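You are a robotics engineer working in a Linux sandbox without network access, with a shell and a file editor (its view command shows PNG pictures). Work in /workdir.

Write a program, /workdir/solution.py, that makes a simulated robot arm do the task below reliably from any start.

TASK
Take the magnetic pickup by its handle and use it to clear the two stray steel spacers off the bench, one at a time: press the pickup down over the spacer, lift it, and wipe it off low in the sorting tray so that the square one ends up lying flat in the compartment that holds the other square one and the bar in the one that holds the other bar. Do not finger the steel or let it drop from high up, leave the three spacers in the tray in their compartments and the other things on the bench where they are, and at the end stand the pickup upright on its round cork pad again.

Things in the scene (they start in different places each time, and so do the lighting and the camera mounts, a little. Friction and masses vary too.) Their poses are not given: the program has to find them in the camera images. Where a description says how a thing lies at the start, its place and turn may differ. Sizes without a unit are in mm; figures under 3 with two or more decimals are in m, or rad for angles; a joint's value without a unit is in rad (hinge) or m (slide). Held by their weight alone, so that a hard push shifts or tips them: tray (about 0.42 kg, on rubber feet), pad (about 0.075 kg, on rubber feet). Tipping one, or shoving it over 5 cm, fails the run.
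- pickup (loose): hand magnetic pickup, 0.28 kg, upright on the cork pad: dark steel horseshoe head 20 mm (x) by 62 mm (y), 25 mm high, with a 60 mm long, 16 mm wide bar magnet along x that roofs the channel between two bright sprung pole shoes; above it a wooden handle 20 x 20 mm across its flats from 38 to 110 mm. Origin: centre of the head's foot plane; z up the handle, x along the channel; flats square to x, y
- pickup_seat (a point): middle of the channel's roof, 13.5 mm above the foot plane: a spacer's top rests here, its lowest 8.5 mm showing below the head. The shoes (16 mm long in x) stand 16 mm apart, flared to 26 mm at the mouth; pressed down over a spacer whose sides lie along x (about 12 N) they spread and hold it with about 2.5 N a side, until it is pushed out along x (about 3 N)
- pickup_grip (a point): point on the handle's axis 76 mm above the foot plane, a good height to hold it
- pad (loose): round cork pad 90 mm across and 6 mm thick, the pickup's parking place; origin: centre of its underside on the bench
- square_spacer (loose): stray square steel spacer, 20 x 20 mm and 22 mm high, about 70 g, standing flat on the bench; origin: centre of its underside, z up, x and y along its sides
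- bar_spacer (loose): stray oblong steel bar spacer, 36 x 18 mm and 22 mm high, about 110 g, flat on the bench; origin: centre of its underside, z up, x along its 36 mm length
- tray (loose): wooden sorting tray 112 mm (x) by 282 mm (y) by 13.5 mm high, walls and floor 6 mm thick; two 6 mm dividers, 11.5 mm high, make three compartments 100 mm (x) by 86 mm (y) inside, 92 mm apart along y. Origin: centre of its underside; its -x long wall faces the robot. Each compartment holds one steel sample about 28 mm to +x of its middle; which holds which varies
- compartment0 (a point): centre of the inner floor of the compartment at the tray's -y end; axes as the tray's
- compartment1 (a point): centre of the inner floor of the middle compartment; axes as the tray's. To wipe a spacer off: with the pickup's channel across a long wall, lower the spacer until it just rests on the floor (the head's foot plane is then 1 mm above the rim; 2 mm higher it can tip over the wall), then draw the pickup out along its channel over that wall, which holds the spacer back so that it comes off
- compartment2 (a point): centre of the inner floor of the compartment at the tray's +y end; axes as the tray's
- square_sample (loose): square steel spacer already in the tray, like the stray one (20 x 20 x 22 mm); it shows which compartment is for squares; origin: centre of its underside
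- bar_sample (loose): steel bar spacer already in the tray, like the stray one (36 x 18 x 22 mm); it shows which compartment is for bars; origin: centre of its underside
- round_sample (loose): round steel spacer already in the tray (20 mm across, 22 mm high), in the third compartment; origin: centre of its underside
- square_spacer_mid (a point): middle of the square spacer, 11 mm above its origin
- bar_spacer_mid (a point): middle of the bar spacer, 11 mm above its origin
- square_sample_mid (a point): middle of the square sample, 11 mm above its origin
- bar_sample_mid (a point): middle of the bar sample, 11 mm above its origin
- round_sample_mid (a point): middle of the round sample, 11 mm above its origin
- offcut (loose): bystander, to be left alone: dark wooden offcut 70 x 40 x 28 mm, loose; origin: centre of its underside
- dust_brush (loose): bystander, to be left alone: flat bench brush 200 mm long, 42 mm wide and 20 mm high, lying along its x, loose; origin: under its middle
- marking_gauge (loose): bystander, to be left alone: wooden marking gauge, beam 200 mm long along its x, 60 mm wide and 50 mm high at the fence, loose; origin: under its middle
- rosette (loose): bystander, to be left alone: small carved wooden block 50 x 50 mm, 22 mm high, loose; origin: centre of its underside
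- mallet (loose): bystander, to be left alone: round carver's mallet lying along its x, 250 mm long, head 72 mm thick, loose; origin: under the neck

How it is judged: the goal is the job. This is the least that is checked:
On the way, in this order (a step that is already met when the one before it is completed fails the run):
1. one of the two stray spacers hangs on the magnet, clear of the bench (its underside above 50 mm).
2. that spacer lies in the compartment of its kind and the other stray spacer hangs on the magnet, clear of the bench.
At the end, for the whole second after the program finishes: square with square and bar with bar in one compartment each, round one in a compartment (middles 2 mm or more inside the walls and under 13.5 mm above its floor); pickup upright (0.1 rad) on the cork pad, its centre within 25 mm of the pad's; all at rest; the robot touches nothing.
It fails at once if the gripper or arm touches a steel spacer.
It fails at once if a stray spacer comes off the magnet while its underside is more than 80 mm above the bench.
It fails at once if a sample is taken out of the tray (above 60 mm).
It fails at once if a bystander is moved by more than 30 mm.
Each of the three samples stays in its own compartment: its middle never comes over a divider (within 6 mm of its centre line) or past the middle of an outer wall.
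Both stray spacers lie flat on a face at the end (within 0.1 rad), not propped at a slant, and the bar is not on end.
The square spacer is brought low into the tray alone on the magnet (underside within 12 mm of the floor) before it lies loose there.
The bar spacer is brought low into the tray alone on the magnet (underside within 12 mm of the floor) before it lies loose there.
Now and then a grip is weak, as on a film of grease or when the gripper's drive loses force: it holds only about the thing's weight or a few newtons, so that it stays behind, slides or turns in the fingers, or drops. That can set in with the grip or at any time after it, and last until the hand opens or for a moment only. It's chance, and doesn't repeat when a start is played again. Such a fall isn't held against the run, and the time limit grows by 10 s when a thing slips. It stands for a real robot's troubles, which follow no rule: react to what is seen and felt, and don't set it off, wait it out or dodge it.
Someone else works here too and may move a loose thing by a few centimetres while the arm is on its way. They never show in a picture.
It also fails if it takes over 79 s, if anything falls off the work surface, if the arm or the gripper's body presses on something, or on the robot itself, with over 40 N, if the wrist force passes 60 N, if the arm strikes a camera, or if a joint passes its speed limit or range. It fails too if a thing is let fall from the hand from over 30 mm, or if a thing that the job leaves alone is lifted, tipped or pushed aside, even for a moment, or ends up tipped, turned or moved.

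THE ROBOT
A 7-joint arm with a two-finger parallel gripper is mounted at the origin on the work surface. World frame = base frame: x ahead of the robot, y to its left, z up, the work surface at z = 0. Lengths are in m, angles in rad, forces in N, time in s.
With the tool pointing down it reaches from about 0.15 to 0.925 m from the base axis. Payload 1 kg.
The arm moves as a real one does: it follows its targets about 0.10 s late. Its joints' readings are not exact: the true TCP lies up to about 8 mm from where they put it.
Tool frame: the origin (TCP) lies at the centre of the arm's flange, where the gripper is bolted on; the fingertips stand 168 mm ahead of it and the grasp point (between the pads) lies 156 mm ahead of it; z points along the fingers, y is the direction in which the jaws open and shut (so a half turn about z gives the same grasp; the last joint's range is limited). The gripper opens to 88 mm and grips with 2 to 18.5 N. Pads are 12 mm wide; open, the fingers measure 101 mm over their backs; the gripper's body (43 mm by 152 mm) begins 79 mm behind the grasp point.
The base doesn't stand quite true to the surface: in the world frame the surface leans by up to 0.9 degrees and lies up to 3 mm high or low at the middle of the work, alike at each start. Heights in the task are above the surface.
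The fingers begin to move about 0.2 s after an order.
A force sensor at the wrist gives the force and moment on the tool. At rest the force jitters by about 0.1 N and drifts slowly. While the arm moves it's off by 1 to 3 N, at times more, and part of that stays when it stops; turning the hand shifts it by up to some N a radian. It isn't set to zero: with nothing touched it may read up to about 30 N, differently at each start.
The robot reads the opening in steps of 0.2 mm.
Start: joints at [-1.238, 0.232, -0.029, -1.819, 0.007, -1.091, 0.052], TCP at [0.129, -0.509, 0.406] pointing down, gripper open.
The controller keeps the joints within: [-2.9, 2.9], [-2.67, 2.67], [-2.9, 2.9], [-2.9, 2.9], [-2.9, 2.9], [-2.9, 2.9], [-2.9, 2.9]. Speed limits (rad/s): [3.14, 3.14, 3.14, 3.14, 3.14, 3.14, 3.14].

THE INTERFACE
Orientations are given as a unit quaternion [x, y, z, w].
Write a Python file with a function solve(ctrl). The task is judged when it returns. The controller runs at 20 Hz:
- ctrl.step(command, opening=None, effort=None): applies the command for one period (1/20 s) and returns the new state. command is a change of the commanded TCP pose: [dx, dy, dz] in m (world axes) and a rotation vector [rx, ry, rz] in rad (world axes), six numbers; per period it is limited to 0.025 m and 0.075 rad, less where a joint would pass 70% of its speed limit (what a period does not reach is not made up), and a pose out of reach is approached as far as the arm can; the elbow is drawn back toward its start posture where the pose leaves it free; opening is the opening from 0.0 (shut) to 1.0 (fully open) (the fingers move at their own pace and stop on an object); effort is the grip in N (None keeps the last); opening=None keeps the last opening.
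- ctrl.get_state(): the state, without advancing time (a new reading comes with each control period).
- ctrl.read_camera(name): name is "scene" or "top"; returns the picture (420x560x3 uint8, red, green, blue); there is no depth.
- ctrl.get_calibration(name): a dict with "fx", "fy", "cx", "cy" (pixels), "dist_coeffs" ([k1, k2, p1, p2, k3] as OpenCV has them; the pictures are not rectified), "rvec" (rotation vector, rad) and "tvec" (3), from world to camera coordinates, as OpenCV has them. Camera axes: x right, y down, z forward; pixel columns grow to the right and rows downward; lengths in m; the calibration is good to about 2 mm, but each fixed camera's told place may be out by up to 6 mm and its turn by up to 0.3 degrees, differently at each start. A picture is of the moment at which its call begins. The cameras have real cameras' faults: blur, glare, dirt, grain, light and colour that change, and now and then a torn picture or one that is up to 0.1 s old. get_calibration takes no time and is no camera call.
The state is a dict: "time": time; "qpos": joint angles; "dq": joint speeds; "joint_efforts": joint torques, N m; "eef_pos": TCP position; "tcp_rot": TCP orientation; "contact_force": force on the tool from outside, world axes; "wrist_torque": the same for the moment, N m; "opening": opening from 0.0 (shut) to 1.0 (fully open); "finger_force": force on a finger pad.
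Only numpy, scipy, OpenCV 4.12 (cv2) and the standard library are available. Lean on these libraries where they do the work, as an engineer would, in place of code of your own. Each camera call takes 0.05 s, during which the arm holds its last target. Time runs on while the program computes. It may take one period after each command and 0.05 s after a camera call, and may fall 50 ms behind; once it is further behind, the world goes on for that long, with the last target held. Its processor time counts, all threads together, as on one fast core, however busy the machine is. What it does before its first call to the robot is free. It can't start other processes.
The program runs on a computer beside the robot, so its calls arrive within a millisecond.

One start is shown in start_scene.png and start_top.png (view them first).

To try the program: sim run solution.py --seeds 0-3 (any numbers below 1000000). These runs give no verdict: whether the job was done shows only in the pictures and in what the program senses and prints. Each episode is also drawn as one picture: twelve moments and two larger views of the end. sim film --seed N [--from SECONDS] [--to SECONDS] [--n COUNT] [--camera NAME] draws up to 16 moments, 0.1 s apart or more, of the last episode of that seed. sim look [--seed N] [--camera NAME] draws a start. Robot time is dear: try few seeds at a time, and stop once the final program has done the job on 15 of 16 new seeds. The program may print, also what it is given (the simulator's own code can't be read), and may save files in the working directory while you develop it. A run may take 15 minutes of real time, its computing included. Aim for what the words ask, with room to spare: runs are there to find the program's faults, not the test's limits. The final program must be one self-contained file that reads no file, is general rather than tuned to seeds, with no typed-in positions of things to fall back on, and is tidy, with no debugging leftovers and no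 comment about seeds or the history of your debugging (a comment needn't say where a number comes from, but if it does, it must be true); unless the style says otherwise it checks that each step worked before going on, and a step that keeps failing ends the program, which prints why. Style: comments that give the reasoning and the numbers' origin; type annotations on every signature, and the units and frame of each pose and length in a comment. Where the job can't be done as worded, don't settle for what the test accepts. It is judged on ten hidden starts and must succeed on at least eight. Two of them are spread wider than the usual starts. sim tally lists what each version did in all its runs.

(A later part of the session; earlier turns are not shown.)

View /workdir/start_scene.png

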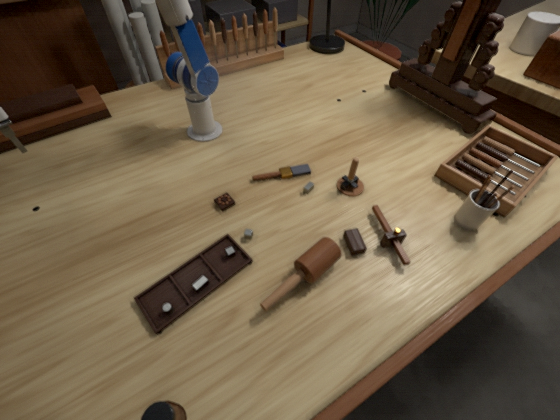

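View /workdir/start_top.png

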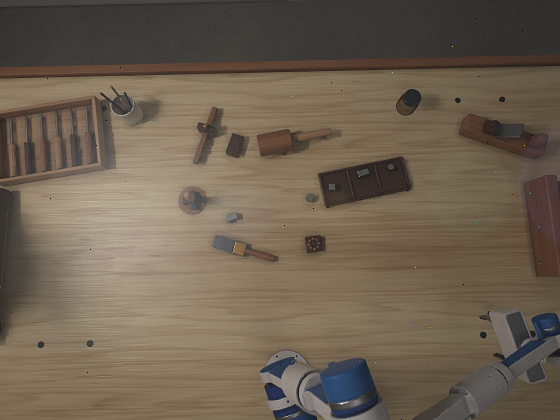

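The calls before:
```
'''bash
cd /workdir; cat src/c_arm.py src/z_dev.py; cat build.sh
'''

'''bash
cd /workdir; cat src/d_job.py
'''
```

```text


# ---------------------------------------------------------------- the arm
PERIOD = 0.05  # s
GRIP = 18.5  # N, the most there is: the press needs about 12 N of friction along the handle
# The bench's normal as the arm reads it (world), from touching it with each open fingertip.
NORMAL = np.array([-0.008, 0.003, 1.0]) / np.linalg.norm([-0.008, 0.003, 1.0])


class Setback(Exception):
    """A step did not work; the message says why."""


class Slip(Setback):
    """The grip is weak, or the pickup has moved in the fingers or left them."""


class Arm:
    """Moves the hand, held square to the bench.

    A pose is [x, y, height, yaw]: the point between the fingertips (m, bench frame) and the
    direction in which the jaws travel (rad, world).
    """

    def __init__(self, ctrl: Any) -> None:
        self.ctrl = ctrl
        self.state = ctrl.get_state()
        self.tcp = np.array(self.state["eef_pos"], float)  # m, world: the controller's target
        self.rot = Rotation.from_quat(self.state["tcp_rot"])
        self.goals = deque([self.pose] * 5, 5)  # the last poses asked for, newest last
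        self.trim = np.zeros(3)  # m, bench frame: added to the goal to make up for sag and load
        self.watch: Callable[[], None] | None = None  # called after every period

    @property
    def goal(self) -> Array:
        return self.goals[-1]

    @property
    def pose(self) -> Array:
        """The pose that the arm reads, its yaw unwrapped so that it follows the last joint."""
        rot = Rotation.from_quat(self.state["tcp_rot"]).as_matrix()
        x, y, z = self.state["eef_pos"] + TIP * rot[:, 2]
        slack = self.slack_yaw(np.array([x, y])) - self.state["qpos"][6]
        return np.array([x, y, z - bench_z(x, y), slack + wrap(np.arctan2(rot[1, 1], rot[0, 1]) - slack)])

    @property
    def wrench(self) -> Array:
        """Force (N) and moment about the flange (N m) on the tool, world axes, with the sensor's offset."""
        return np.r_[self.state["contact_force"], self.state["wrist_torque"]]

    @property
    def gap(self) -> float:
        """Distance between the pads (m)."""
        return self.state["opening"] * STROKE

    @property
    def weak(self) -> bool:
        """Whether the pads press with much less than the force asked for."""
        return self.state["finger_force"] < 0.6 * GRIP

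    @staticmethod
    def slack_yaw(xy: Array) -> float:
        """The yaw (rad) at which the last joint is at zero with the hand over `xy` (m)."""
        return float(np.arctan2(xy[1], xy[0]) - np.pi / 2)

    def yaw_for(self, xy: Array, yaw: float) -> float:
        """`yaw` (rad) or its half turn: the one nearest the present yaw that the last joint can do over `xy` (m)."""
        slack = self.slack_yaw(xy)
        options = [slack + wrap(yaw - slack, np.pi) + k * np.pi for k in (-1, 0, 1)]
        # 0.5 rad short of the joint's limit, for the small turns and shifts that follow.
        return min((a for a in options if abs(a - slack) < 2.4), key=lambda a: abs(a - self.goal[3]))

    def step(self, pose: Array, gap: float | None = None, firm: bool = True) -> None:
        """Command `pose`, and the pads `gap` (m) apart, for one period.

        The joints are soft: 13 N from below moved the hand 6 mm sideways. So at low speed the
        target is trimmed until the reading follows the goal; its height only if `firm`.
        """
        x, y, height = pose[:3] + self.trim
        jaws = np.r_[heading(pose[3]), 0]
        jaws -= NORMAL * (jaws @ NORMAL)
        jaws /= np.linalg.norm(jaws)
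        rot = Rotation.from_matrix(np.c_[np.cross(jaws, -NORMAL), jaws, -NORMAL])
        tcp = np.array([x, y, height + bench_z(x, y)]) + TIP * NORMAL
        self.state = self.ctrl.step(np.r_[tcp - self.tcp, (rot * self.rot.inv()).as_rotvec()],
                                    opening=None if gap is None else gap / STROKE, effort=GRIP)
        self.tcp, self.rot = tcp, rot
        self.goals.append(np.array(pose, float))
        if np.abs(np.diff(self.goals, axis=0)[:, :3]).max() < 0.03 * PERIOD:
            error = (0.8 * self.goals[-3] + 0.2 * self.goals[-2] - self.pose)[:3]  # the reading is 1.8 periods late
            self.trim = np.clip(self.trim + 0.22 * error * [1, 1, firm], -0.010, 0.010)
        else:
            self.trim *= 0.85
        if self.watch:
            self.watch()

    def hold(self, periods: int, gap: float | None = None, firm: bool = True) -> Array:
        """Stay put for `periods`; returns the mean wrench (as `wrench`) of the last three."""
        wrenches = []
        for _ in range(periods):
            self.step(self.goal, gap, firm)
            wrenches.append(self.wrench)
        return np.mean(wrenches[-3:], 0)

    def path(self, xy: Array | None, height: float | None, yaw: float | None, speed: float) -> list[Array]:
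        """Poses, one a period, on a straight smooth way to the given parts of a pose, at most at `speed` (m/s)."""
        start, end = self.goal, self.goal.copy()
        for part, value in ((np.s_[:2], xy), (2, height), (3, yaw)):
            if value is not None:
                end[part] = value
        change = end - start
        wrist = change[3] - (self.slack_yaw(end) - self.slack_yaw(start))
        # The controller clips the hand at 1.5 rad/s and a joint at 2.2 rad/s; a smoothstep peaks at 1.5
        # times its mean speed, and at 6 * way / time^2 of acceleration, kept to 1.5 m/s^2.
        way = np.linalg.norm(change[:3])
        duration = max(1.5 * max(way / speed, abs(change[3]) / 1.4, abs(wrist) / 1.7), np.sqrt(4 * way), 0.1)
        u = np.linspace(0, 1, int(np.ceil(duration / PERIOD)) + 1)[1:]
        return [start + change * share for share in u * u * (3 - 2 * u)]

    def move(self, xy: Array | None = None, height: float | None = None, yaw: float | None = None,
             speed: float = 0.4, gap: float | None = None) -> None:
        """Go to `xy` and `height` (m, bench frame) and `yaw` (rad); what is not given stays."""
        for pose in self.path(xy, height, yaw, speed):
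            self.step(pose, gap)

    def lower(self, lowest: float, limit: float, zero: Array, speed: float = 0.010, give: float = 0.0) -> Array | None:
        """Feel down at `speed` (m/s) until pushed back with `limit` (N) more than the wrench `zero`.

        Across the jaws the hand gives way by `give` (m per N m and period) to the moment at the wrist,
        which shows a sideways push far better than the noisy force does.
        Returns the wrench of the contact, or None if height `lowest` (m) is reached without it.
        """
        while self.pose[2] > lowest and self.goal[2] > lowest - 0.015:
            push = self.wrench[2] - zero[2]
            if push > limit:
                load = self.hold(3, firm=False) - zero
                if load[2] > 0.7 * limit:  # not just the sensor's noise while moving
                    return load
            # The arm is up to 15 N/mm stiff and 0.1 s late, so it slows as the push builds up.
            down = speed * PERIOD * np.clip(1.3 - push / limit, 0.5, 1)
            moment = np.clip((self.wrench - zero)[3:5] @ heading(self.goal[3]), -0.5, 0.5)
            self.step(self.goal + np.r_[give * moment * heading(self.goal[3] + np.pi / 2), -down, 0], firm=False)
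        return None

    def ease(self, lift: float) -> None:
        """After `lower`, stop pushing: go gently to `lift` (m) above the height reached."""
        start, end = self.goal, np.r_[self.goal[:2], self.pose[2] + lift, self.goal[3]]
        for share in (0.25, 0.5, 0.75, 1.0, 1.0, 1.0):
            self.step(start + share * (end - start), firm=False)

    def close(self) -> None:
        """Close on the 20 mm handle, slowly over the last millimetres so that it is not knocked."""
        for gap in np.arange(0.030, 0.014, -0.002):
            self.hold(1, gap, firm=False)
        self.hold(6, 0.0, firm=False)

    def pictures(self, names: Sequence[str], count: int = 4) -> Pictures:
        """One clean picture per camera: the mean of `count`, less each pixel's extremes (torn or stale frames)."""
        stacks: dict[str, list[Array]] = {name: [] for name in names}
        for _ in range(count):
            for name in names:
                stacks[name].append(self.ctrl.read_camera(name))
        self.state = self.ctrl.get_state()
        clean = {}
        for name, frames in stacks.items():
            levels = np.array([frame[::4, ::4].mean() for frame in frames], np.float32)
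            stack = np.array(frames, np.float32) * (levels.mean() / levels)[:, None, None, None]
            clean[name] = (stack.sum(0) - stack.max(0) - stack.min(0)) / (count - 2)
        return clean


def arm_bodies(pose: Array, gap: float) -> list[Body]:
    """The hand at `pose` with its pads `gap` (m) apart, then a generous hull of wrist and forearm."""
    xy, height = pose[:2], pose[2]
    reach = float(np.linalg.norm(xy))
    links = [Prism(disc(0.07, 8), 0.195, 0.23, "arm"), Prism(disc(0.15, 8), 0.23, 0.34, "arm"),
             Prism(box(reach / 2, 0.12, -reach / 4), 0.27, 0.50, "arm"),
             Prism(box(reach / 2, 0.20, -reach * 3 / 4), 0.25, 0.60, "arm")]
    return [upright(hand_shape(gap), xy, height, pose[3]), upright(links, xy, height, np.arctan2(xy[1], xy[0]))]


# ======== development harness (not in solution.py)
import pickle as _pk, os as _os
_solve = solve
class _Log:
    def __init__(s, c): s.c = c; s.log = []; s.pics = []
    def __getattr__(s, n): return getattr(s.c, n)
    def step(s, cmd, opening=None, effort=None):
        st = s.c.step(cmd, opening=opening, effort=s.fault(effort)); s.log.append((st, opening)); return st
    def fault(s, e): return e
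def solve(ctrl):
    L = _Log(ctrl); orig = Arm.pictures
    def pictures(self, names, count=4):
        p = orig(self, names, count); L.pics.append((self.state, {k: v.astype(np.uint8) for k, v in p.items()})); return p
    Arm.pictures = pictures
    G = []; ostep = Arm.step
    def step(self, pose, *a, **k):
        G.append(np.r_[pose, self.trim]); ostep(self, pose, *a, **k)
    Arm.step = step
    cal = {n: ctrl.get_calibration(n) for n in BLUR}; tag = '%05d' % round(cal['top']['tvec'][2] * 1e5 % 1e5)
    print('tag', tag)
    try: _solve(L)
    finally:
        _pk.dump(dict(cal=cal, goals=G, log=L.log, pics=L.pics[:45]), open(f'/workdir/exp/r{tag}.pkl', 'wb'))
cat src/a_vision.py src/b_world.py src/c_arm.py src/d_job.py > lib.py; cat lib.py src/z_dev.py > dev.py
```

```text


# ---------------------------------------------------------------- the job
HANG = 0.046  # m from the pickup's foot up to the fingertips: low on the handle, for a short lever when wiping
SEATED = SPACER_H - SEAT  # m, foot plane above a seated spacer's underside
CARRY = 0.069  # m, foot plane above the bench: a spacer's underside is then at 60 mm, inside the 50 to 80 asked
OVER_MALLET = 0.092  # m, foot plane above the bench when the way leads over the 72 mm mallet
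OVER_HANDLE = 0.140  # m, fingertips above the bench; the handle's top is at 125 mm at the most
OPEN = 0.064  # m between the pads round the 20 mm handle
LOST = 0.015  # m; with the pads nearer than this the handle is not between them
MOVED = 0.006  # m; a thing that shows farther than this from where it was has been moved
GIVE = 0.0008  # m per N m and period; lets the flared mouth steer the hand, well short of chatter
TRIES = 4


def differs(now: Thing, before: Thing, turn: float = 0.25) -> bool:
    """Whether a new sighting fails to confirm an old one; it may be turned by `turn` (rad)."""
    return (now.merit < 0.4 or np.linalg.norm(now.xy - before.xy) > MOVED
            or abs(wrap(now.yaw - before.yaw, np.pi / 2)) > turn)


def outline_points(size: Sequence[float], xy: Array, yaw: float, count: int = 8) -> Array:
    """`count` points (m) a side on the outline of a rectangle of `size` (m) at `xy`, turned by `yaw` (rad)."""
    corners = box(*size)
    share = np.linspace(0, 1, count, endpoint=False)[:, None, None]
    return (corners + share * (np.roll(corners, 1, 0) - corners)).reshape(-1, 2) @ rot2(yaw).T + xy


def clearance(points: Array, xy: Array, yaw: float, stroke: float = 0.0) -> Array:
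    """Distance (m, negative inside) of `points` from the ground that the pickup's cross covers
    when it stands at `xy` with its channel at `yaw` (rad) and is then drawn `stroke` (m) along it."""
    local = np.abs((points - xy) @ rot2(yaw) - [stroke / 2, 0])
    gaps = [local - [half_x + stroke / 2, half_y] for half_x, half_y in ((0.010, 0.031), (0.030, 0.008))]
    return np.min([np.linalg.norm(np.maximum(g, 0), axis=-1) + np.minimum(g.max(-1), 0) for g in gaps], 0)


@dataclass
class Lane:
    """Where a spacer is put down and wiped off."""

    start: Array  # m, bench frame: where the spacer is lowered
    yaw: float  # rad, world: the direction in which the pickup is drawn
    stroke: float  # m
    rest: Array  # m, bench frame: where the spacer ends up
    room: float  # m, to the nearest spacer in the tray


@dataclass
class Seat:
    """How the pickup sits in the fingers."""

    offset: Array  # m, bench axes: its foot, from under the fingertips
    tilt: float = 0.0  # rad, about the direction of the jaws' travel
    slide: float = 0.0  # m that it hangs lower than it was taken


def held_body(shape: list[Prism], pose: Array, seat: Seat, drop: float = 0.0) -> Body:
    """`shape` with its origin `drop` (m) below the foot of the pickup that the hand at `pose` holds."""
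    rot = Rotation.from_euler("xz", [seat.tilt, pose[3]]).as_matrix()
    return shape, rot, np.r_[pose[:2] + seat.offset, pose[2] - HANG - seat.slide] - drop * rot[:, 2]


class Job:
    """The steps of the task. Each checks its own outcome and raises `Setback` if it did not work."""

    def __init__(self, ctrl: Any) -> None:
        self.arm = Arm(ctrl)
        self.arm.watch = self.check_grip
        self.world = World({name: Camera(ctrl.get_calibration(name), blur) for name, blur in BLUR.items()})
        self.things = self.world.things
        self.backdrop: Array | None = None  # the scene camera's picture of the bench without the arm
        self.todo = ["square", "bar"]  # not yet in the tray, the one being worked on first
        self.seat: Seat | None = None  # None while the hand is empty
        self.loaded = False  # the first of `todo` is on the magnet
        self.pressed = False  # a press has been made whose outcome has not been looked at yet
        self.slipped = False  # the grip has to be renewed before going on
        self.lane: Lane | None = None  # of a wipe whose outcome has not been looked at yet
        self.parked = False

    def say(self, text: str) -> None:
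        print(f"{self.arm.state['time']:5.1f} s  {text}")

    # ------------------------------------------------------------ looking
    def survey(self) -> None:
        """Find everything while the arm is still out of the way."""
        world, pictures = self.world, self.arm.pictures(list(BLUR), 6)
        self.things.clear()
        world.find_tray(pictures)
        world.find_pickup_on_pad(pictures)
        self.things.update(world.find_strays(pictures, self.todo, world.open_bench(0)))
        unclear = [name for name in ("tray", "pickup", *self.todo) if name not in self.things or self.things[name].merit < 0.4]
        if unclear:
            raise Setback("cannot make out: " + ", ".join(unclear))
        world.adjust()
        world.map_clutter(pictures)
        self.todo.sort(key=lambda kind: -self.press_yaw(kind)[1])  # the one with more room first
        self.backdrop = pictures["scene"]
        for k, t in self.things.items():
            self.say(f"DBG {k} {t.xy.round(4)} {np.degrees(t.yaw):.0f} merit {t.merit:.2f}")

    def robot_bodies(self, pose: Array) -> list[Body]:
        """What the robot at `pose`, with what it holds, puts before the cameras."""
        return arm_bodies(pose, self.arm.gap) + (self.load_bodies(PICKUP, pose, self.seat) if self.seat else [])

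    def load_bodies(self, shape: list[Prism], pose: Array, seat: Seat) -> list[Body]:
        """`shape` (the pickup or its head) at `seat` in the hand at `pose`, and the spacer if one is on it."""
        spacer = [held_body(STEEL[self.todo[0]], pose, seat, SEATED)] if self.loaded else []
        return [held_body(shape, pose, seat)] + spacer

    def sight_hand(self) -> Pictures:
        """Settle and take a scene picture. Correct the cameras by where the hand shows in it, and see
        how the pickup sits. Returns the picture."""
        self.arm.hold(3)
        pictures, pose, world = self.arm.pictures(["scene"]), self.arm.pose, self.world
        hand, (links, *placing), *load = self.robot_bodies(pose)
        hidden = [(links[:2], *placing)] + [(HEAD if shape is PICKUP else shape, *rest) for shape, *rest in load]
        patches = world.patches(pictures, [hand], 6.0, hidden=hidden, backdrop=self.backdrop, fine=4)
        result = fit(list(patches.values()), lambda _: [hand] + load[:1], rounds=9)
        mark = world.sighted(patches, result, pose[:2], pose[2] + 0.08, pose[3])
        self.say(f"DBG hand shift {result.shifts.round(2)} merit {mark.merit:.2f} {pose.round(3)}")
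        if mark.merit > 0.4:
            mark.xy = pose[:2]
            world.marks.append(mark)
            world.adjust()
        if self.seat:
            self.sight_pickup(pictures, pose)
        return pictures

    def measure_seat(self, pictures: Pictures, pose: Array, guess: Seat, swing: bool) -> tuple[Seat, float]:
        """The seat near `guess` in the hand at `pose`, and the fit's merit. The tilt is fitted only if `swing`."""
        hand = arm_bodies(pose, self.arm.gap)[:1]

        def build(p: Array) -> list[Body]:
            return self.load_bodies(PICKUP, pose, replace(guess, tilt=guess.tilt + p.sum())) + hand

        patches = self.world.patches(pictures, self.load_bodies(HEAD, pose, guess), 5.0, backdrop=self.backdrop)
        result = fit(list(patches.values()), build, [0.0] * swing, [0.05] * swing, rounds=8)
        foot = held_body(HEAD, pose, guess)[2]
        head = self.world.sighted(patches, result, foot[:2], foot[2], pose[3])
        return Seat(head.xy - pose[:2], guess.tilt + float(result.params.sum()), guess.slide), head.merit

    def sight_pickup(self, pictures: Pictures, pose: Array) -> None:
        """Measure `seat` for the hand at `pose`; raises `Slip` if it is not much as it was taken."""
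        self.seat, merit = self.measure_seat(pictures, pose, Seat(np.zeros(2)), swing=False)
        self.say(f"DBG seat {(self.seat.offset @ rot2(pose[3]) * 1e3).round(1)} merit {merit:.2f}")
        if merit > 0.7 and np.linalg.norm(self.seat.offset) < 0.006:
            return
        # It has moved, or is hard to see. Try all the ways it can slide along the pads and swing between them.
        across, lever = heading(pose[3] + np.pi / 2), HANG + 0.012  # m, from the foot to the middle of the pads
        seats = [Seat(across * (lever + slide) * np.sin(tilt), tilt, (lever + slide) * np.cos(tilt) - lever)
                 for slide in np.arange(-0.024, 0.07, 0.008) for tilt in np.arange(-0.45, 0.46, 0.15)]
        patch = Patch(self.world.cameras["scene"], pictures["scene"], [held_body(HEAD, pose, s) for s in seats], 3.0,
                      hidden=arm_bodies(pose, self.arm.gap)[:1], backdrop=self.backdrop, fine=3)

        def cost(seat: Seat) -> float:
            return fit([patch], lambda _: self.load_bodies(PICKUP, pose, seat), rounds=1).cost

        moved, _ = self.measure_seat(pictures, pose, min(seats, key=cost), swing=True)
        gain = (cost(self.seat) - cost(moved)) / (patch.blank_cost() - cost(moved))
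        self.say(f"DBG wide {moved} gain {gain:.2f}")
        if gain > 0.2 or np.linalg.norm(self.seat.offset) > 0.008:
            self.seat = replace(moved, offset=across * (moved.offset @ across))
            raise Slip(f"the pickup has slid {1e3 * moved.slide:.0f} mm and swung {np.degrees(moved.tilt):.0f} degrees")

    def check_grip(self) -> None:
        """Raises `Slip` as soon as the fingers lose the handle, or their force while it is in the air."""
        arm = self.arm
        if self.seat and not self.slipped and (arm.gap < LOST or (arm.weak and arm.goal[2] > HANG + 0.035)):
            raise Slip(f"the pads are {1e3 * arm.gap:.0f} mm apart and press with {arm.state['finger_force']:.0f} N")

    def behind(self, xy: Array, distance: float) -> Array:
        """The place `distance` (m) behind `xy` (m, bench frame) as the scene camera sees it."""
        away = xy - self.world.cameras["scene"].eye[:2]
        return xy + distance * away / np.linalg.norm(away)

    def look_from_aside(self, xy: Array, radius: float, then: Array) -> Pictures:
        """Pictures from both cameras with the robot clear of all within `radius` of `xy`, taken from
        the place that adds least to the way to `then` (m, bench frame)."""
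        here = self.arm.goal
        places = [here[:2]] + [xy + (radius + d) * heading(a) for d in (0.09, 0.13, 0.18, 0.25)
                               for a in np.arange(12) * np.pi / 6]
        places = [p for p in places if 0.3 < np.linalg.norm(p) < 0.72 and p[0] > 0.2 and abs(p[1]) < 0.5]
        places.sort(key=lambda p: 1.2 * np.linalg.norm(p - here[:2]) + np.linalg.norm(p - then))
        rim = np.c_[np.vstack([disc(2 * radius, 12), disc(radius, 4)]) + xy, np.full(16, 0.02)]

        def clear(place: Array) -> bool:
            bodies = self.robot_bodies(np.r_[place, HANG + CARRY if self.seat else OVER_HANDLE, here[3]])
            return not any(covers(camera, bodies, rim) for camera in self.world.cameras.values())

        self.travel(next((p for p in places if clear(p)), places[-1]), here[3])
        self.arm.hold(3)
        return self.arm.pictures(list(BLUR))

    def obstacles(self, xy: Array, radius: float, but: str | None = None) -> Array:
        """Points (m, bench frame) of the bystanders within `radius` (m) of `xy`, and of the strays except `but`."""
        clutter = self.world.clutter
        near = np.linalg.norm(clutter - xy, axis=1) < radius
        near[-3:] = True  # the robot's own foot
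        return np.vstack([clutter[near]] + [outline_points(size, self.things[kind].xy, self.things[kind].yaw)
                                            for kind, size in SPACER_SIZE.items() if kind in self.things and kind != but])

    def bare_round(self, places: Array, but: str | None = None) -> Array:
        """How far (m) the bench is bare round each of `places` (m, bench frame), the stray `but` not counted."""
        points = self.obstacles(places.mean(0), 0.3, but)
        return np.min([cdist(places, points).min(1), self.world.outside_tray(places),
                       np.linalg.norm(places - self.things["pad"].xy, axis=1) - 0.045], 0)

    def hover_place(self, kind: str) -> Array:
        """A place (m, bench frame) near the stray of `kind` at which the scene camera sees that, and the
        carried pickup's dark head against bare bench."""
        xy, eye = self.things[kind].xy, self.world.cameras["scene"].eye
        away = self.behind(xy, 1.0) - xy
        places = xy + np.array([rot2(turn) @ away * distance for turn in np.radians([0, -35, 35, -70, 70])
                                for distance in (0.025, 0.045, 0.07)])
        ground = eye[:2] + (places - eye[:2]) * eye[2] / (eye[2] - CARRY - 0.015)
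        score = np.minimum(self.bare_round(ground, kind), 0.045) - 0.3 * np.linalg.norm(places - xy, axis=1)
        return places[score.argmax()]

    # ------------------------------------------------------------ moving about
    def travel(self, xy: Array, yaw: float, gap: float | None = None) -> None:
        """Rise clear of everything and go over `xy` (m, bench frame), the jaws along `yaw` (rad) and `gap` (m) apart."""
        arm, height = self.arm, OVER_HANDLE
        if self.seat:
            tall = cdist(np.linspace(arm.goal[:2], xy, 30), self.world.tall).min() < 0.033  # the pickup's radius
            height = HANG + self.seat.slide + (OVER_MALLET if tall else CARRY)
        if arm.goal[2] < height - 0.001:
            arm.move(height=height, speed=0.2)
        arm.move(xy, height, arm.yaw_for(xy, yaw), gap=gap)

    def lift(self) -> None:
        """Lift the pickup straight up and see that it has come along, before it is moved over anything."""
        self.arm.move(height=HANG + CARRY, speed=0.15)
        self.sight_hand()

    def touch_down(self, foot: float, early: float, late: float = 0.005, gap: float = 0.0) -> float | None:
        """Lower the pickup until it rests, and leave it `gap` above that. Its foot is expected at height
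        `foot`, or up to `early` above or `late` below (all m).

        Returns how much higher than that (m) it came to rest, or None if it met nothing.
        """
        arm, expected = self.arm, HANG + foot
        arm.move(height=expected + early + 0.003, speed=0.12)
        if arm.lower(expected - late, 2.0, arm.hold(5)) is None:
            return None
        above = arm.pose[2] - expected
        arm.ease(gap)
        return above

    # ------------------------------------------------------------ taking the pickup
    def grip(self) -> None:
        """Close on the handle."""
        self.arm.close()
        gap, force = self.arm.gap, self.arm.state["finger_force"]
        if not 0.018 < gap < 0.022 or self.arm.weak:
            self.arm.hold(8, OPEN)
            raise Setback(f"no good grip on the handle's flats: {gap * 1e3:.0f} mm, {force:.0f} N")
< truncated lines 257-347 >
...n(self.foot_height(place) + self.seat.slide, 0.012, late=0.025)
            if abs(self.seat.tilt) > 0.15:  # so far over that it might fall: bring the hand above its foot
                arm.lower(arm.pose[2] - 0.005, 5.0, arm.hold(3))
                arm.move(arm.goal[:2] + self.seat.offset, speed=0.025)
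                self.seat = Seat(np.zeros(2))
        lost = arm.gap < LOST
        self.let_go(OPEN)
        if lost:
            self.refind_pickup(xy)

    # ------------------------------------------------------------ pressing it over a spacer
    def press_yaw(self, kind: str) -> tuple[float, float]:
        """The channel's direction (rad) for pressing on the stray of `kind`, and the room (m) that leaves."""
        stray, tray = self.things[kind], self.things["tray"]
        points = np.vstack([self.obstacles(stray.xy, 0.06, kind), outline_points((0.112, 0.282), tray.xy, tray.yaw, 60)])
        view = self.behind(stray.xy, 1.0) - stray.xy

        def room(yaw: float) -> float:
            return min(0.012, float(np.sort(clearance(points, stray.xy, yaw))[2]))  # two stray cells don't count

        # With room to spare, lay the channel along the scene camera's view: that camera measures
        # best across its view, and across the channel the mouth leaves only 3 mm.
        options = [stray.yaw, stray.yaw + np.pi / 2] if kind == "square" else [stray.yaw]
        yaw = max(options, key=lambda a: room(a) + 0.003 * abs(heading(a) @ view))
        return yaw, room(yaw)

    def refind_stray(self, kind: str, near: Array, radius: float, then: Array) -> bool:
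        """Look with both cameras, on the way to `then`, whether the spacer of `kind` stands on the bench
        within `radius` of `near` (m, bench frame), and if so note where."""
        found = self.world.find_strays(self.look_from_aside(near, radius, then), [kind], within(near, radius))
        self.say(f"DBG refind {kind} {[(t.xy - near, t.merit) for t in found.values()]}")
        if kind not in found or found[kind].merit < 0.5:
            return False
        self.things.update(found)
        self.world.adjust()
        return True

    def press(self) -> bool:
        """Press down over the spacer under the pickup. Returns whether it felt like seating it."""
        arm, across = self.arm, heading(self.arm.goal[3] + np.pi / 2)
        top, seated = HANG + SPACER_H, HANG + SEATED
        arm.move(height=top + 0.003, speed=0.12)
        for _ in range(3):
            # Into the flared mouth with little force: 8 N on one shoe alone swings the handle in the pads.
            zero = arm.hold(5)
            load = arm.lower(top - 0.004, 3.0, zero, give=GIVE)
            if load is None or arm.pose[2] < top - 0.0025:
                break
            # A shoe stands on the spacer's top; the moment about the foot tells which.
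            moment = load[3:] + np.cross((TIP + HANG) * NORMAL, load[:3])
            side = np.sign(moment[:2] @ heading(arm.goal[3]))
            self.say(f"DBG on top {arm.pose[2] - top:.4f} {moment[:2] @ rot2(arm.goal[3]) / load[2]}")
            arm.ease(0.002)
            arm.move(arm.goal[:2] + 0.004 * side * across)
        else:
            return False
        # The shoes snap over at about 12 N; after that a lighter push is enough to seat it.
        load = arm.lower(seated + 0.003, 19.0, zero, 0.012, GIVE)
        if load is None:
            load = arm.lower(seated - 0.004, 9.0, zero, give=GIVE)
        depth = arm.pose[2] - seated
        self.say(f"DBG press {depth:.4f} {load}")
        arm.ease(0.001)
        return load is not None and abs(depth) < 0.002

    def pick(self) -> None:
        """Get the next stray spacer on to the magnet."""
        arm, kind = self.arm, self.todo[0]
        stray, (yaw, room) = self.things[kind], self.press_yaw(kind)
        self.travel(self.hover_place(kind), yaw)
        pictures = self.sight_hand()
        now = self.world.measure_steel(pictures, stray.xy, 0, [kind], self.robot_bodies(arm.pose), stray.yaw)[kind]
        self.say(f"DBG {kind} now {(now.xy - stray.xy).round(4)} merit {now.merit:.2f} dyaw {now.yaw - stray.yaw:.2f} room {room:.3f}")
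        if differs(now, stray):
            if not self.refind_stray(kind, stray.xy, 0.08, stray.xy) or differs(self.things[kind], stray):
                raise Setback(f"the {kind} spacer is not where it was")
            self.travel(stray.xy, yaw)
            stray = self.things[kind]
        arm.move(stray.xy - self.seat.offset)
        self.pressed = True
        self.loaded = self.press()
        if self.loaded and arm.weak:
            self.regrip()
        self.lift()

    def check_pick(self) -> None:
        """See whether the spacer has left the bench."""
        kind = self.todo[0]
        xy = self.things[kind].xy
        self.loaded = not self.refind_stray(kind, xy, 0.03, self.things["tray"].xy if self.loaded else xy)
        self.pressed = False
        if not self.loaded:
            raise Setback(f"the {kind} spacer stayed on the bench")
        del self.things[kind]

    # ------------------------------------------------------------ wiping it off in the tray
    def compartment(self, xy: Array) -> int:
        """Which compartment (-1, 0 or 1 along the tray's y) `xy` (m, bench frame) is in."""
        tray = self.things["tray"]
        return int(np.clip(np.round(((xy - tray.xy) @ rot2(tray.yaw))[1] / PITCH), -1, 1))

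    def plan_lane(self, kind: str) -> Lane:
        """The wall and the place along it that keep the pickup farthest from the spacers in the tray."""
        tray = self.things["tray"]
        length, width = SPACER_SIZE[kind]
        index = self.compartment(self.things[kind + " sample"].xy)
        middle = tray.xy + rot2(tray.yaw) @ [0, index * PITCH]
        steel = np.vstack([outline_points(SPACER_SIZE.get(k, (0.018, 0.018)), thing.xy, thing.yaw)
                           for k, thing in self.world.in_tray()])
        clutter = self.obstacles(middle, 0.12, kind)
        lead = 0.007  # m between spacer and wall on lowering: 3 mm of error each in the tray and on the magnet
        stroke = lead + length / 2 + 0.008 + 0.008  # until the shoes' ends are 8 mm past the spacer
        best, best_score = None, -np.inf
        # The long walls are the way to do it; an end wall is as high, a divider 2 mm lower.
        for quarter, penalty in ((2, 0.0), (0, 0.001), (1, 0.003 if index == 1 else 0.007), (3, 0.003 if index == -1 else 0.007)):
            yaw = tray.yaw + quarter * np.pi / 2
            ahead, aside = INNER[quarter % 2], INNER[1 - quarter % 2] - width / 2 - 0.006
            for side in np.linspace(-aside, aside, 19):
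                rest = middle + rot2(yaw) @ [ahead - length / 2, side]
                start = rest - lead * heading(yaw)
                beside = np.abs((steel - start) @ rot2(yaw)) - [length / 2, width / 2]
                room = min(clearance(steel, start, yaw, stroke).min(), beside.max(1).min())
                outer = clearance(clutter, start, yaw, stroke)
                score = min(room, np.sort(outer)[:3].max() + 0.003, 0.010) - penalty - 0.03 * abs(side)
                if score > best_score:
                    best, best_score = Lane(start, yaw, stroke, rest, float(room)), score
        return best

    def tray_differs(self, pictures: Pictures) -> bool:
        """Whether the tray, or a spacer in it that the robot does not hide, shows elsewhere than it was."""
        world, tray, robot = self.world, self.things["tray"], self.robot_bodies(self.arm.pose)
        pairs = [(world.measure_tray(pictures, tray.xy, tray.yaw, robot + world.tray_contents()), tray)]
        for kind, thing in world.in_tray():
            if not covers(world.cameras["scene"], robot, np.c_[disc(0.04, 6) + thing.xy, np.full(6, thing.height)]):
                pairs.append((world.measure_steel(pictures, thing.xy, FLOOR, [kind], yaw=thing.yaw)[kind], thing))
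        self.say(f"DBG tray now {[(((a.xy - b.xy) * 1e3).round(1), round(a.merit, 2)) for a, b in pairs]}")
        return abs(pairs[0][0].yaw - tray.yaw) > 0.04 or any(differs(*pair, turn=np.inf) for pair in pairs)

    def draw_off(self, lane: Lane) -> None:
        """Draw the resting pickup out over the wall."""
        arm, along = self.arm, heading(lane.yaw)
        zero, start = arm.hold(3), arm.goal
        # Slowly and evenly, so that the trim keeps the roof down on the spacer, which then cannot tip.
        for way in np.arange(0, lane.stroke, 0.018 * PERIOD):
            arm.step(start + np.r_[way * along, 0, 0])
            if -(arm.wrench - zero)[:2] @ along > 12.0:  # shoes and roof take up to 8 N: it has caught on something
                break
        arm.hold(3)

    def wipe(self) -> None:
        """Wipe the spacer off the magnet in the compartment of its kind."""
        arm, world, kind = self.arm, self.world, self.todo[0]
        tray, lane = self.things["tray"], self.plan_lane(kind)
        # Hover at the wall that faces the robot: from there the hand hides little of the tray, and
        # the dark head shows against the light bench.
        along = ((lane.start - tray.xy) @ rot2(tray.yaw))[1]
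        self.travel(tray.xy + rot2(tray.yaw) @ [-0.060, along], lane.yaw)
        pictures = self.sight_hand()
        tilt = self.measure_seat(pictures, arm.pose, self.seat, swing=True)[0].tilt
        if self.tray_differs(pictures):
            world.find_tray(self.look_from_aside(tray.xy, 0.17, tray.xy))
            lane = self.plan_lane(kind)
            self.travel(lane.start, lane.yaw)
        else:
            lane = self.plan_lane(kind)
        self.say(f"DBG {lane} tilt {np.degrees(tilt):.1f}")
        arm.move(lane.start - self.seat.offset, yaw=arm.yaw_for(lane.start, lane.yaw))
        above = self.touch_down(FLOOR + SEATED, 0.0075, gap=0.0005)  # early if it comes down on the wall
        self.say(f"DBG floor {above}")
        self.lane = lane
        if above is not None and above < 0.004:
            if abs(tilt) > 0.045 or arm.weak:  # so tilted, a leg 30 mm out would use up its 1 mm over the rim
                self.lane = None
                self.regrip()
                self.lane = lane
            self.draw_off(lane)
            self.loaded = False
        self.lift()

    def check_wipe(self) -> None:
        """See whether the spacer lies in its compartment, and if not where it is."""
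        world, kind, lane = self.world, self.todo[0], self.lane
        then = self.things[self.todo[1] if self.todo[1:] else "pad"].xy
        left = world.measure_steel(self.look_from_aside(lane.rest, 0.025, then), lane.rest, FLOOR, [kind], yaw=lane.yaw)[kind]
        self.say(f"DBG left {(left.xy - lane.rest).round(4)} merit {left.merit:.2f} dyaw {left.yaw - lane.yaw:.3f}")
        if left.merit < 0.45 or np.linalg.norm(left.xy - lane.rest) > 0.008:
            tray = self.things["tray"]
            pictures = self.look_from_aside(tray.xy, 0.17, tray.xy)
            self.things["tray"] = world.measure_tray(pictures, tray.xy, tray.yaw, world.tray_contents())
            spot = world.bright_tops(pictures, 1, [thing for _, thing in world.in_tray()])[0]
            left = world.measure_steel(pictures, spot, FLOOR, [kind], hop=True)[kind]
            self.say(f"DBG left2 {(left.xy - lane.rest).round(4)} merit {left.merit:.2f}")
        self.lane = None
        if left.merit < 0.45 or self.compartment(left.xy) != self.compartment(lane.rest):
            self.loaded = not self.refind_stray(kind, lane.rest, 0.08, lane.rest)
            raise Setback(f"the {kind} spacer is not in its compartment")
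        self.things[kind + " sorted"], self.loaded = left, False
        self.todo.pop(0)

    # ------------------------------------------------------------ putting it back
    def park(self) -> None:
        """Stand the pickup in the middle of its pad, let go and see that it stands."""
        arm, world, pad = self.arm, self.world, self.things["pad"]
        self.travel(self.behind(pad.xy, 0.045), arm.goal[3])
        now = world.measure_pad(self.sight_hand(), pad.xy, self.robot_bodies(arm.pose))
        self.say(f"DBG pad now {(now.xy - pad.xy).round(4)} merit {now.merit:.2f}")
        if np.linalg.norm(now.xy - pad.xy) > MOVED or now.merit < 0.4:
            pictures = self.look_from_aside(pad.xy, 0.11, pad.xy)
            score = sum(pad_score(t) for t in world.tints(pictures, PAD_H)) * within(pad.xy, 0.08)
            trials = [world.measure_pad(pictures, xy) for xy in (pad.xy, peaks(score, 1, 0)[0][0])]
            self.things["pad"] = pad = max(trials, key=lambda thing: thing.merit)
            self.travel(pad.xy, arm.goal[3])
            self.sight_hand()
        arm.move(pad.xy - self.seat.offset)
        above = self.touch_down(PAD_H, 0.003)
        self.say(f"DBG pad {above}")
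        if above is None:
            self.lift()
            raise Setback("the pickup did not come to rest on the pad")
        self.seat = None
        arm.hold(8, OPEN)
        arm.move(height=OVER_HANDLE, speed=0.2)
        arm.hold(2)
        pickup, pad = world.measure_pickup(arm.pictures(["scene"]), pad.xy, PAD_H, [arm.goal[3]], pad.xy,
                                           self.robot_bodies(arm.pose))
        self.things["pickup"] = pickup
        self.say(f"DBG parked {(pickup.xy - pad.xy).round(4)} merit {pickup.merit:.2f}")
        if pickup.merit < 0.45 or np.linalg.norm(pickup.xy - pad.xy) > 0.015:
            self.refind_pickup(pad.xy)
            if np.linalg.norm(self.things["pickup"].xy - self.things["pad"].xy) > 0.015:
                raise Setback("the pickup is not in the middle of its pad")
        self.parked = True

    def next_step(self) -> Callable[[], None]:
        if self.backdrop is None:
            return self.survey
        if self.slipped:
            return self.recover
        if self.pressed:
            return self.check_pick
        if self.lane:
            return self.check_wipe
        if self.seat is None:
            return self.take_pickup
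        return self.wipe if self.loaded else self.pick if self.todo else self.park

    def run(self) -> None:
        """Do the steps in turn, each again if it fails, until the job is done or one keeps failing."""
        failures: Counter[str] = Counter()
        while not self.parked:
            step = self.next_step()
            try:
                step()
                self.say(f"{step.__name__}: done")
            except Setback as setback:
                self.slipped |= isinstance(setback, Slip)
                failures[step.__name__] += 1
                self.say(f"{step.__name__}: {setback}")
                if failures[step.__name__] >= TRIES:
                    self.say(f"giving up: {step.__name__} failed {TRIES} times")
                    return


def solve(ctrl: Any) -> None:
    """Sort the two stray spacers into the tray with the magnetic pickup, and put it back."""
    Job(ctrl).run()
```

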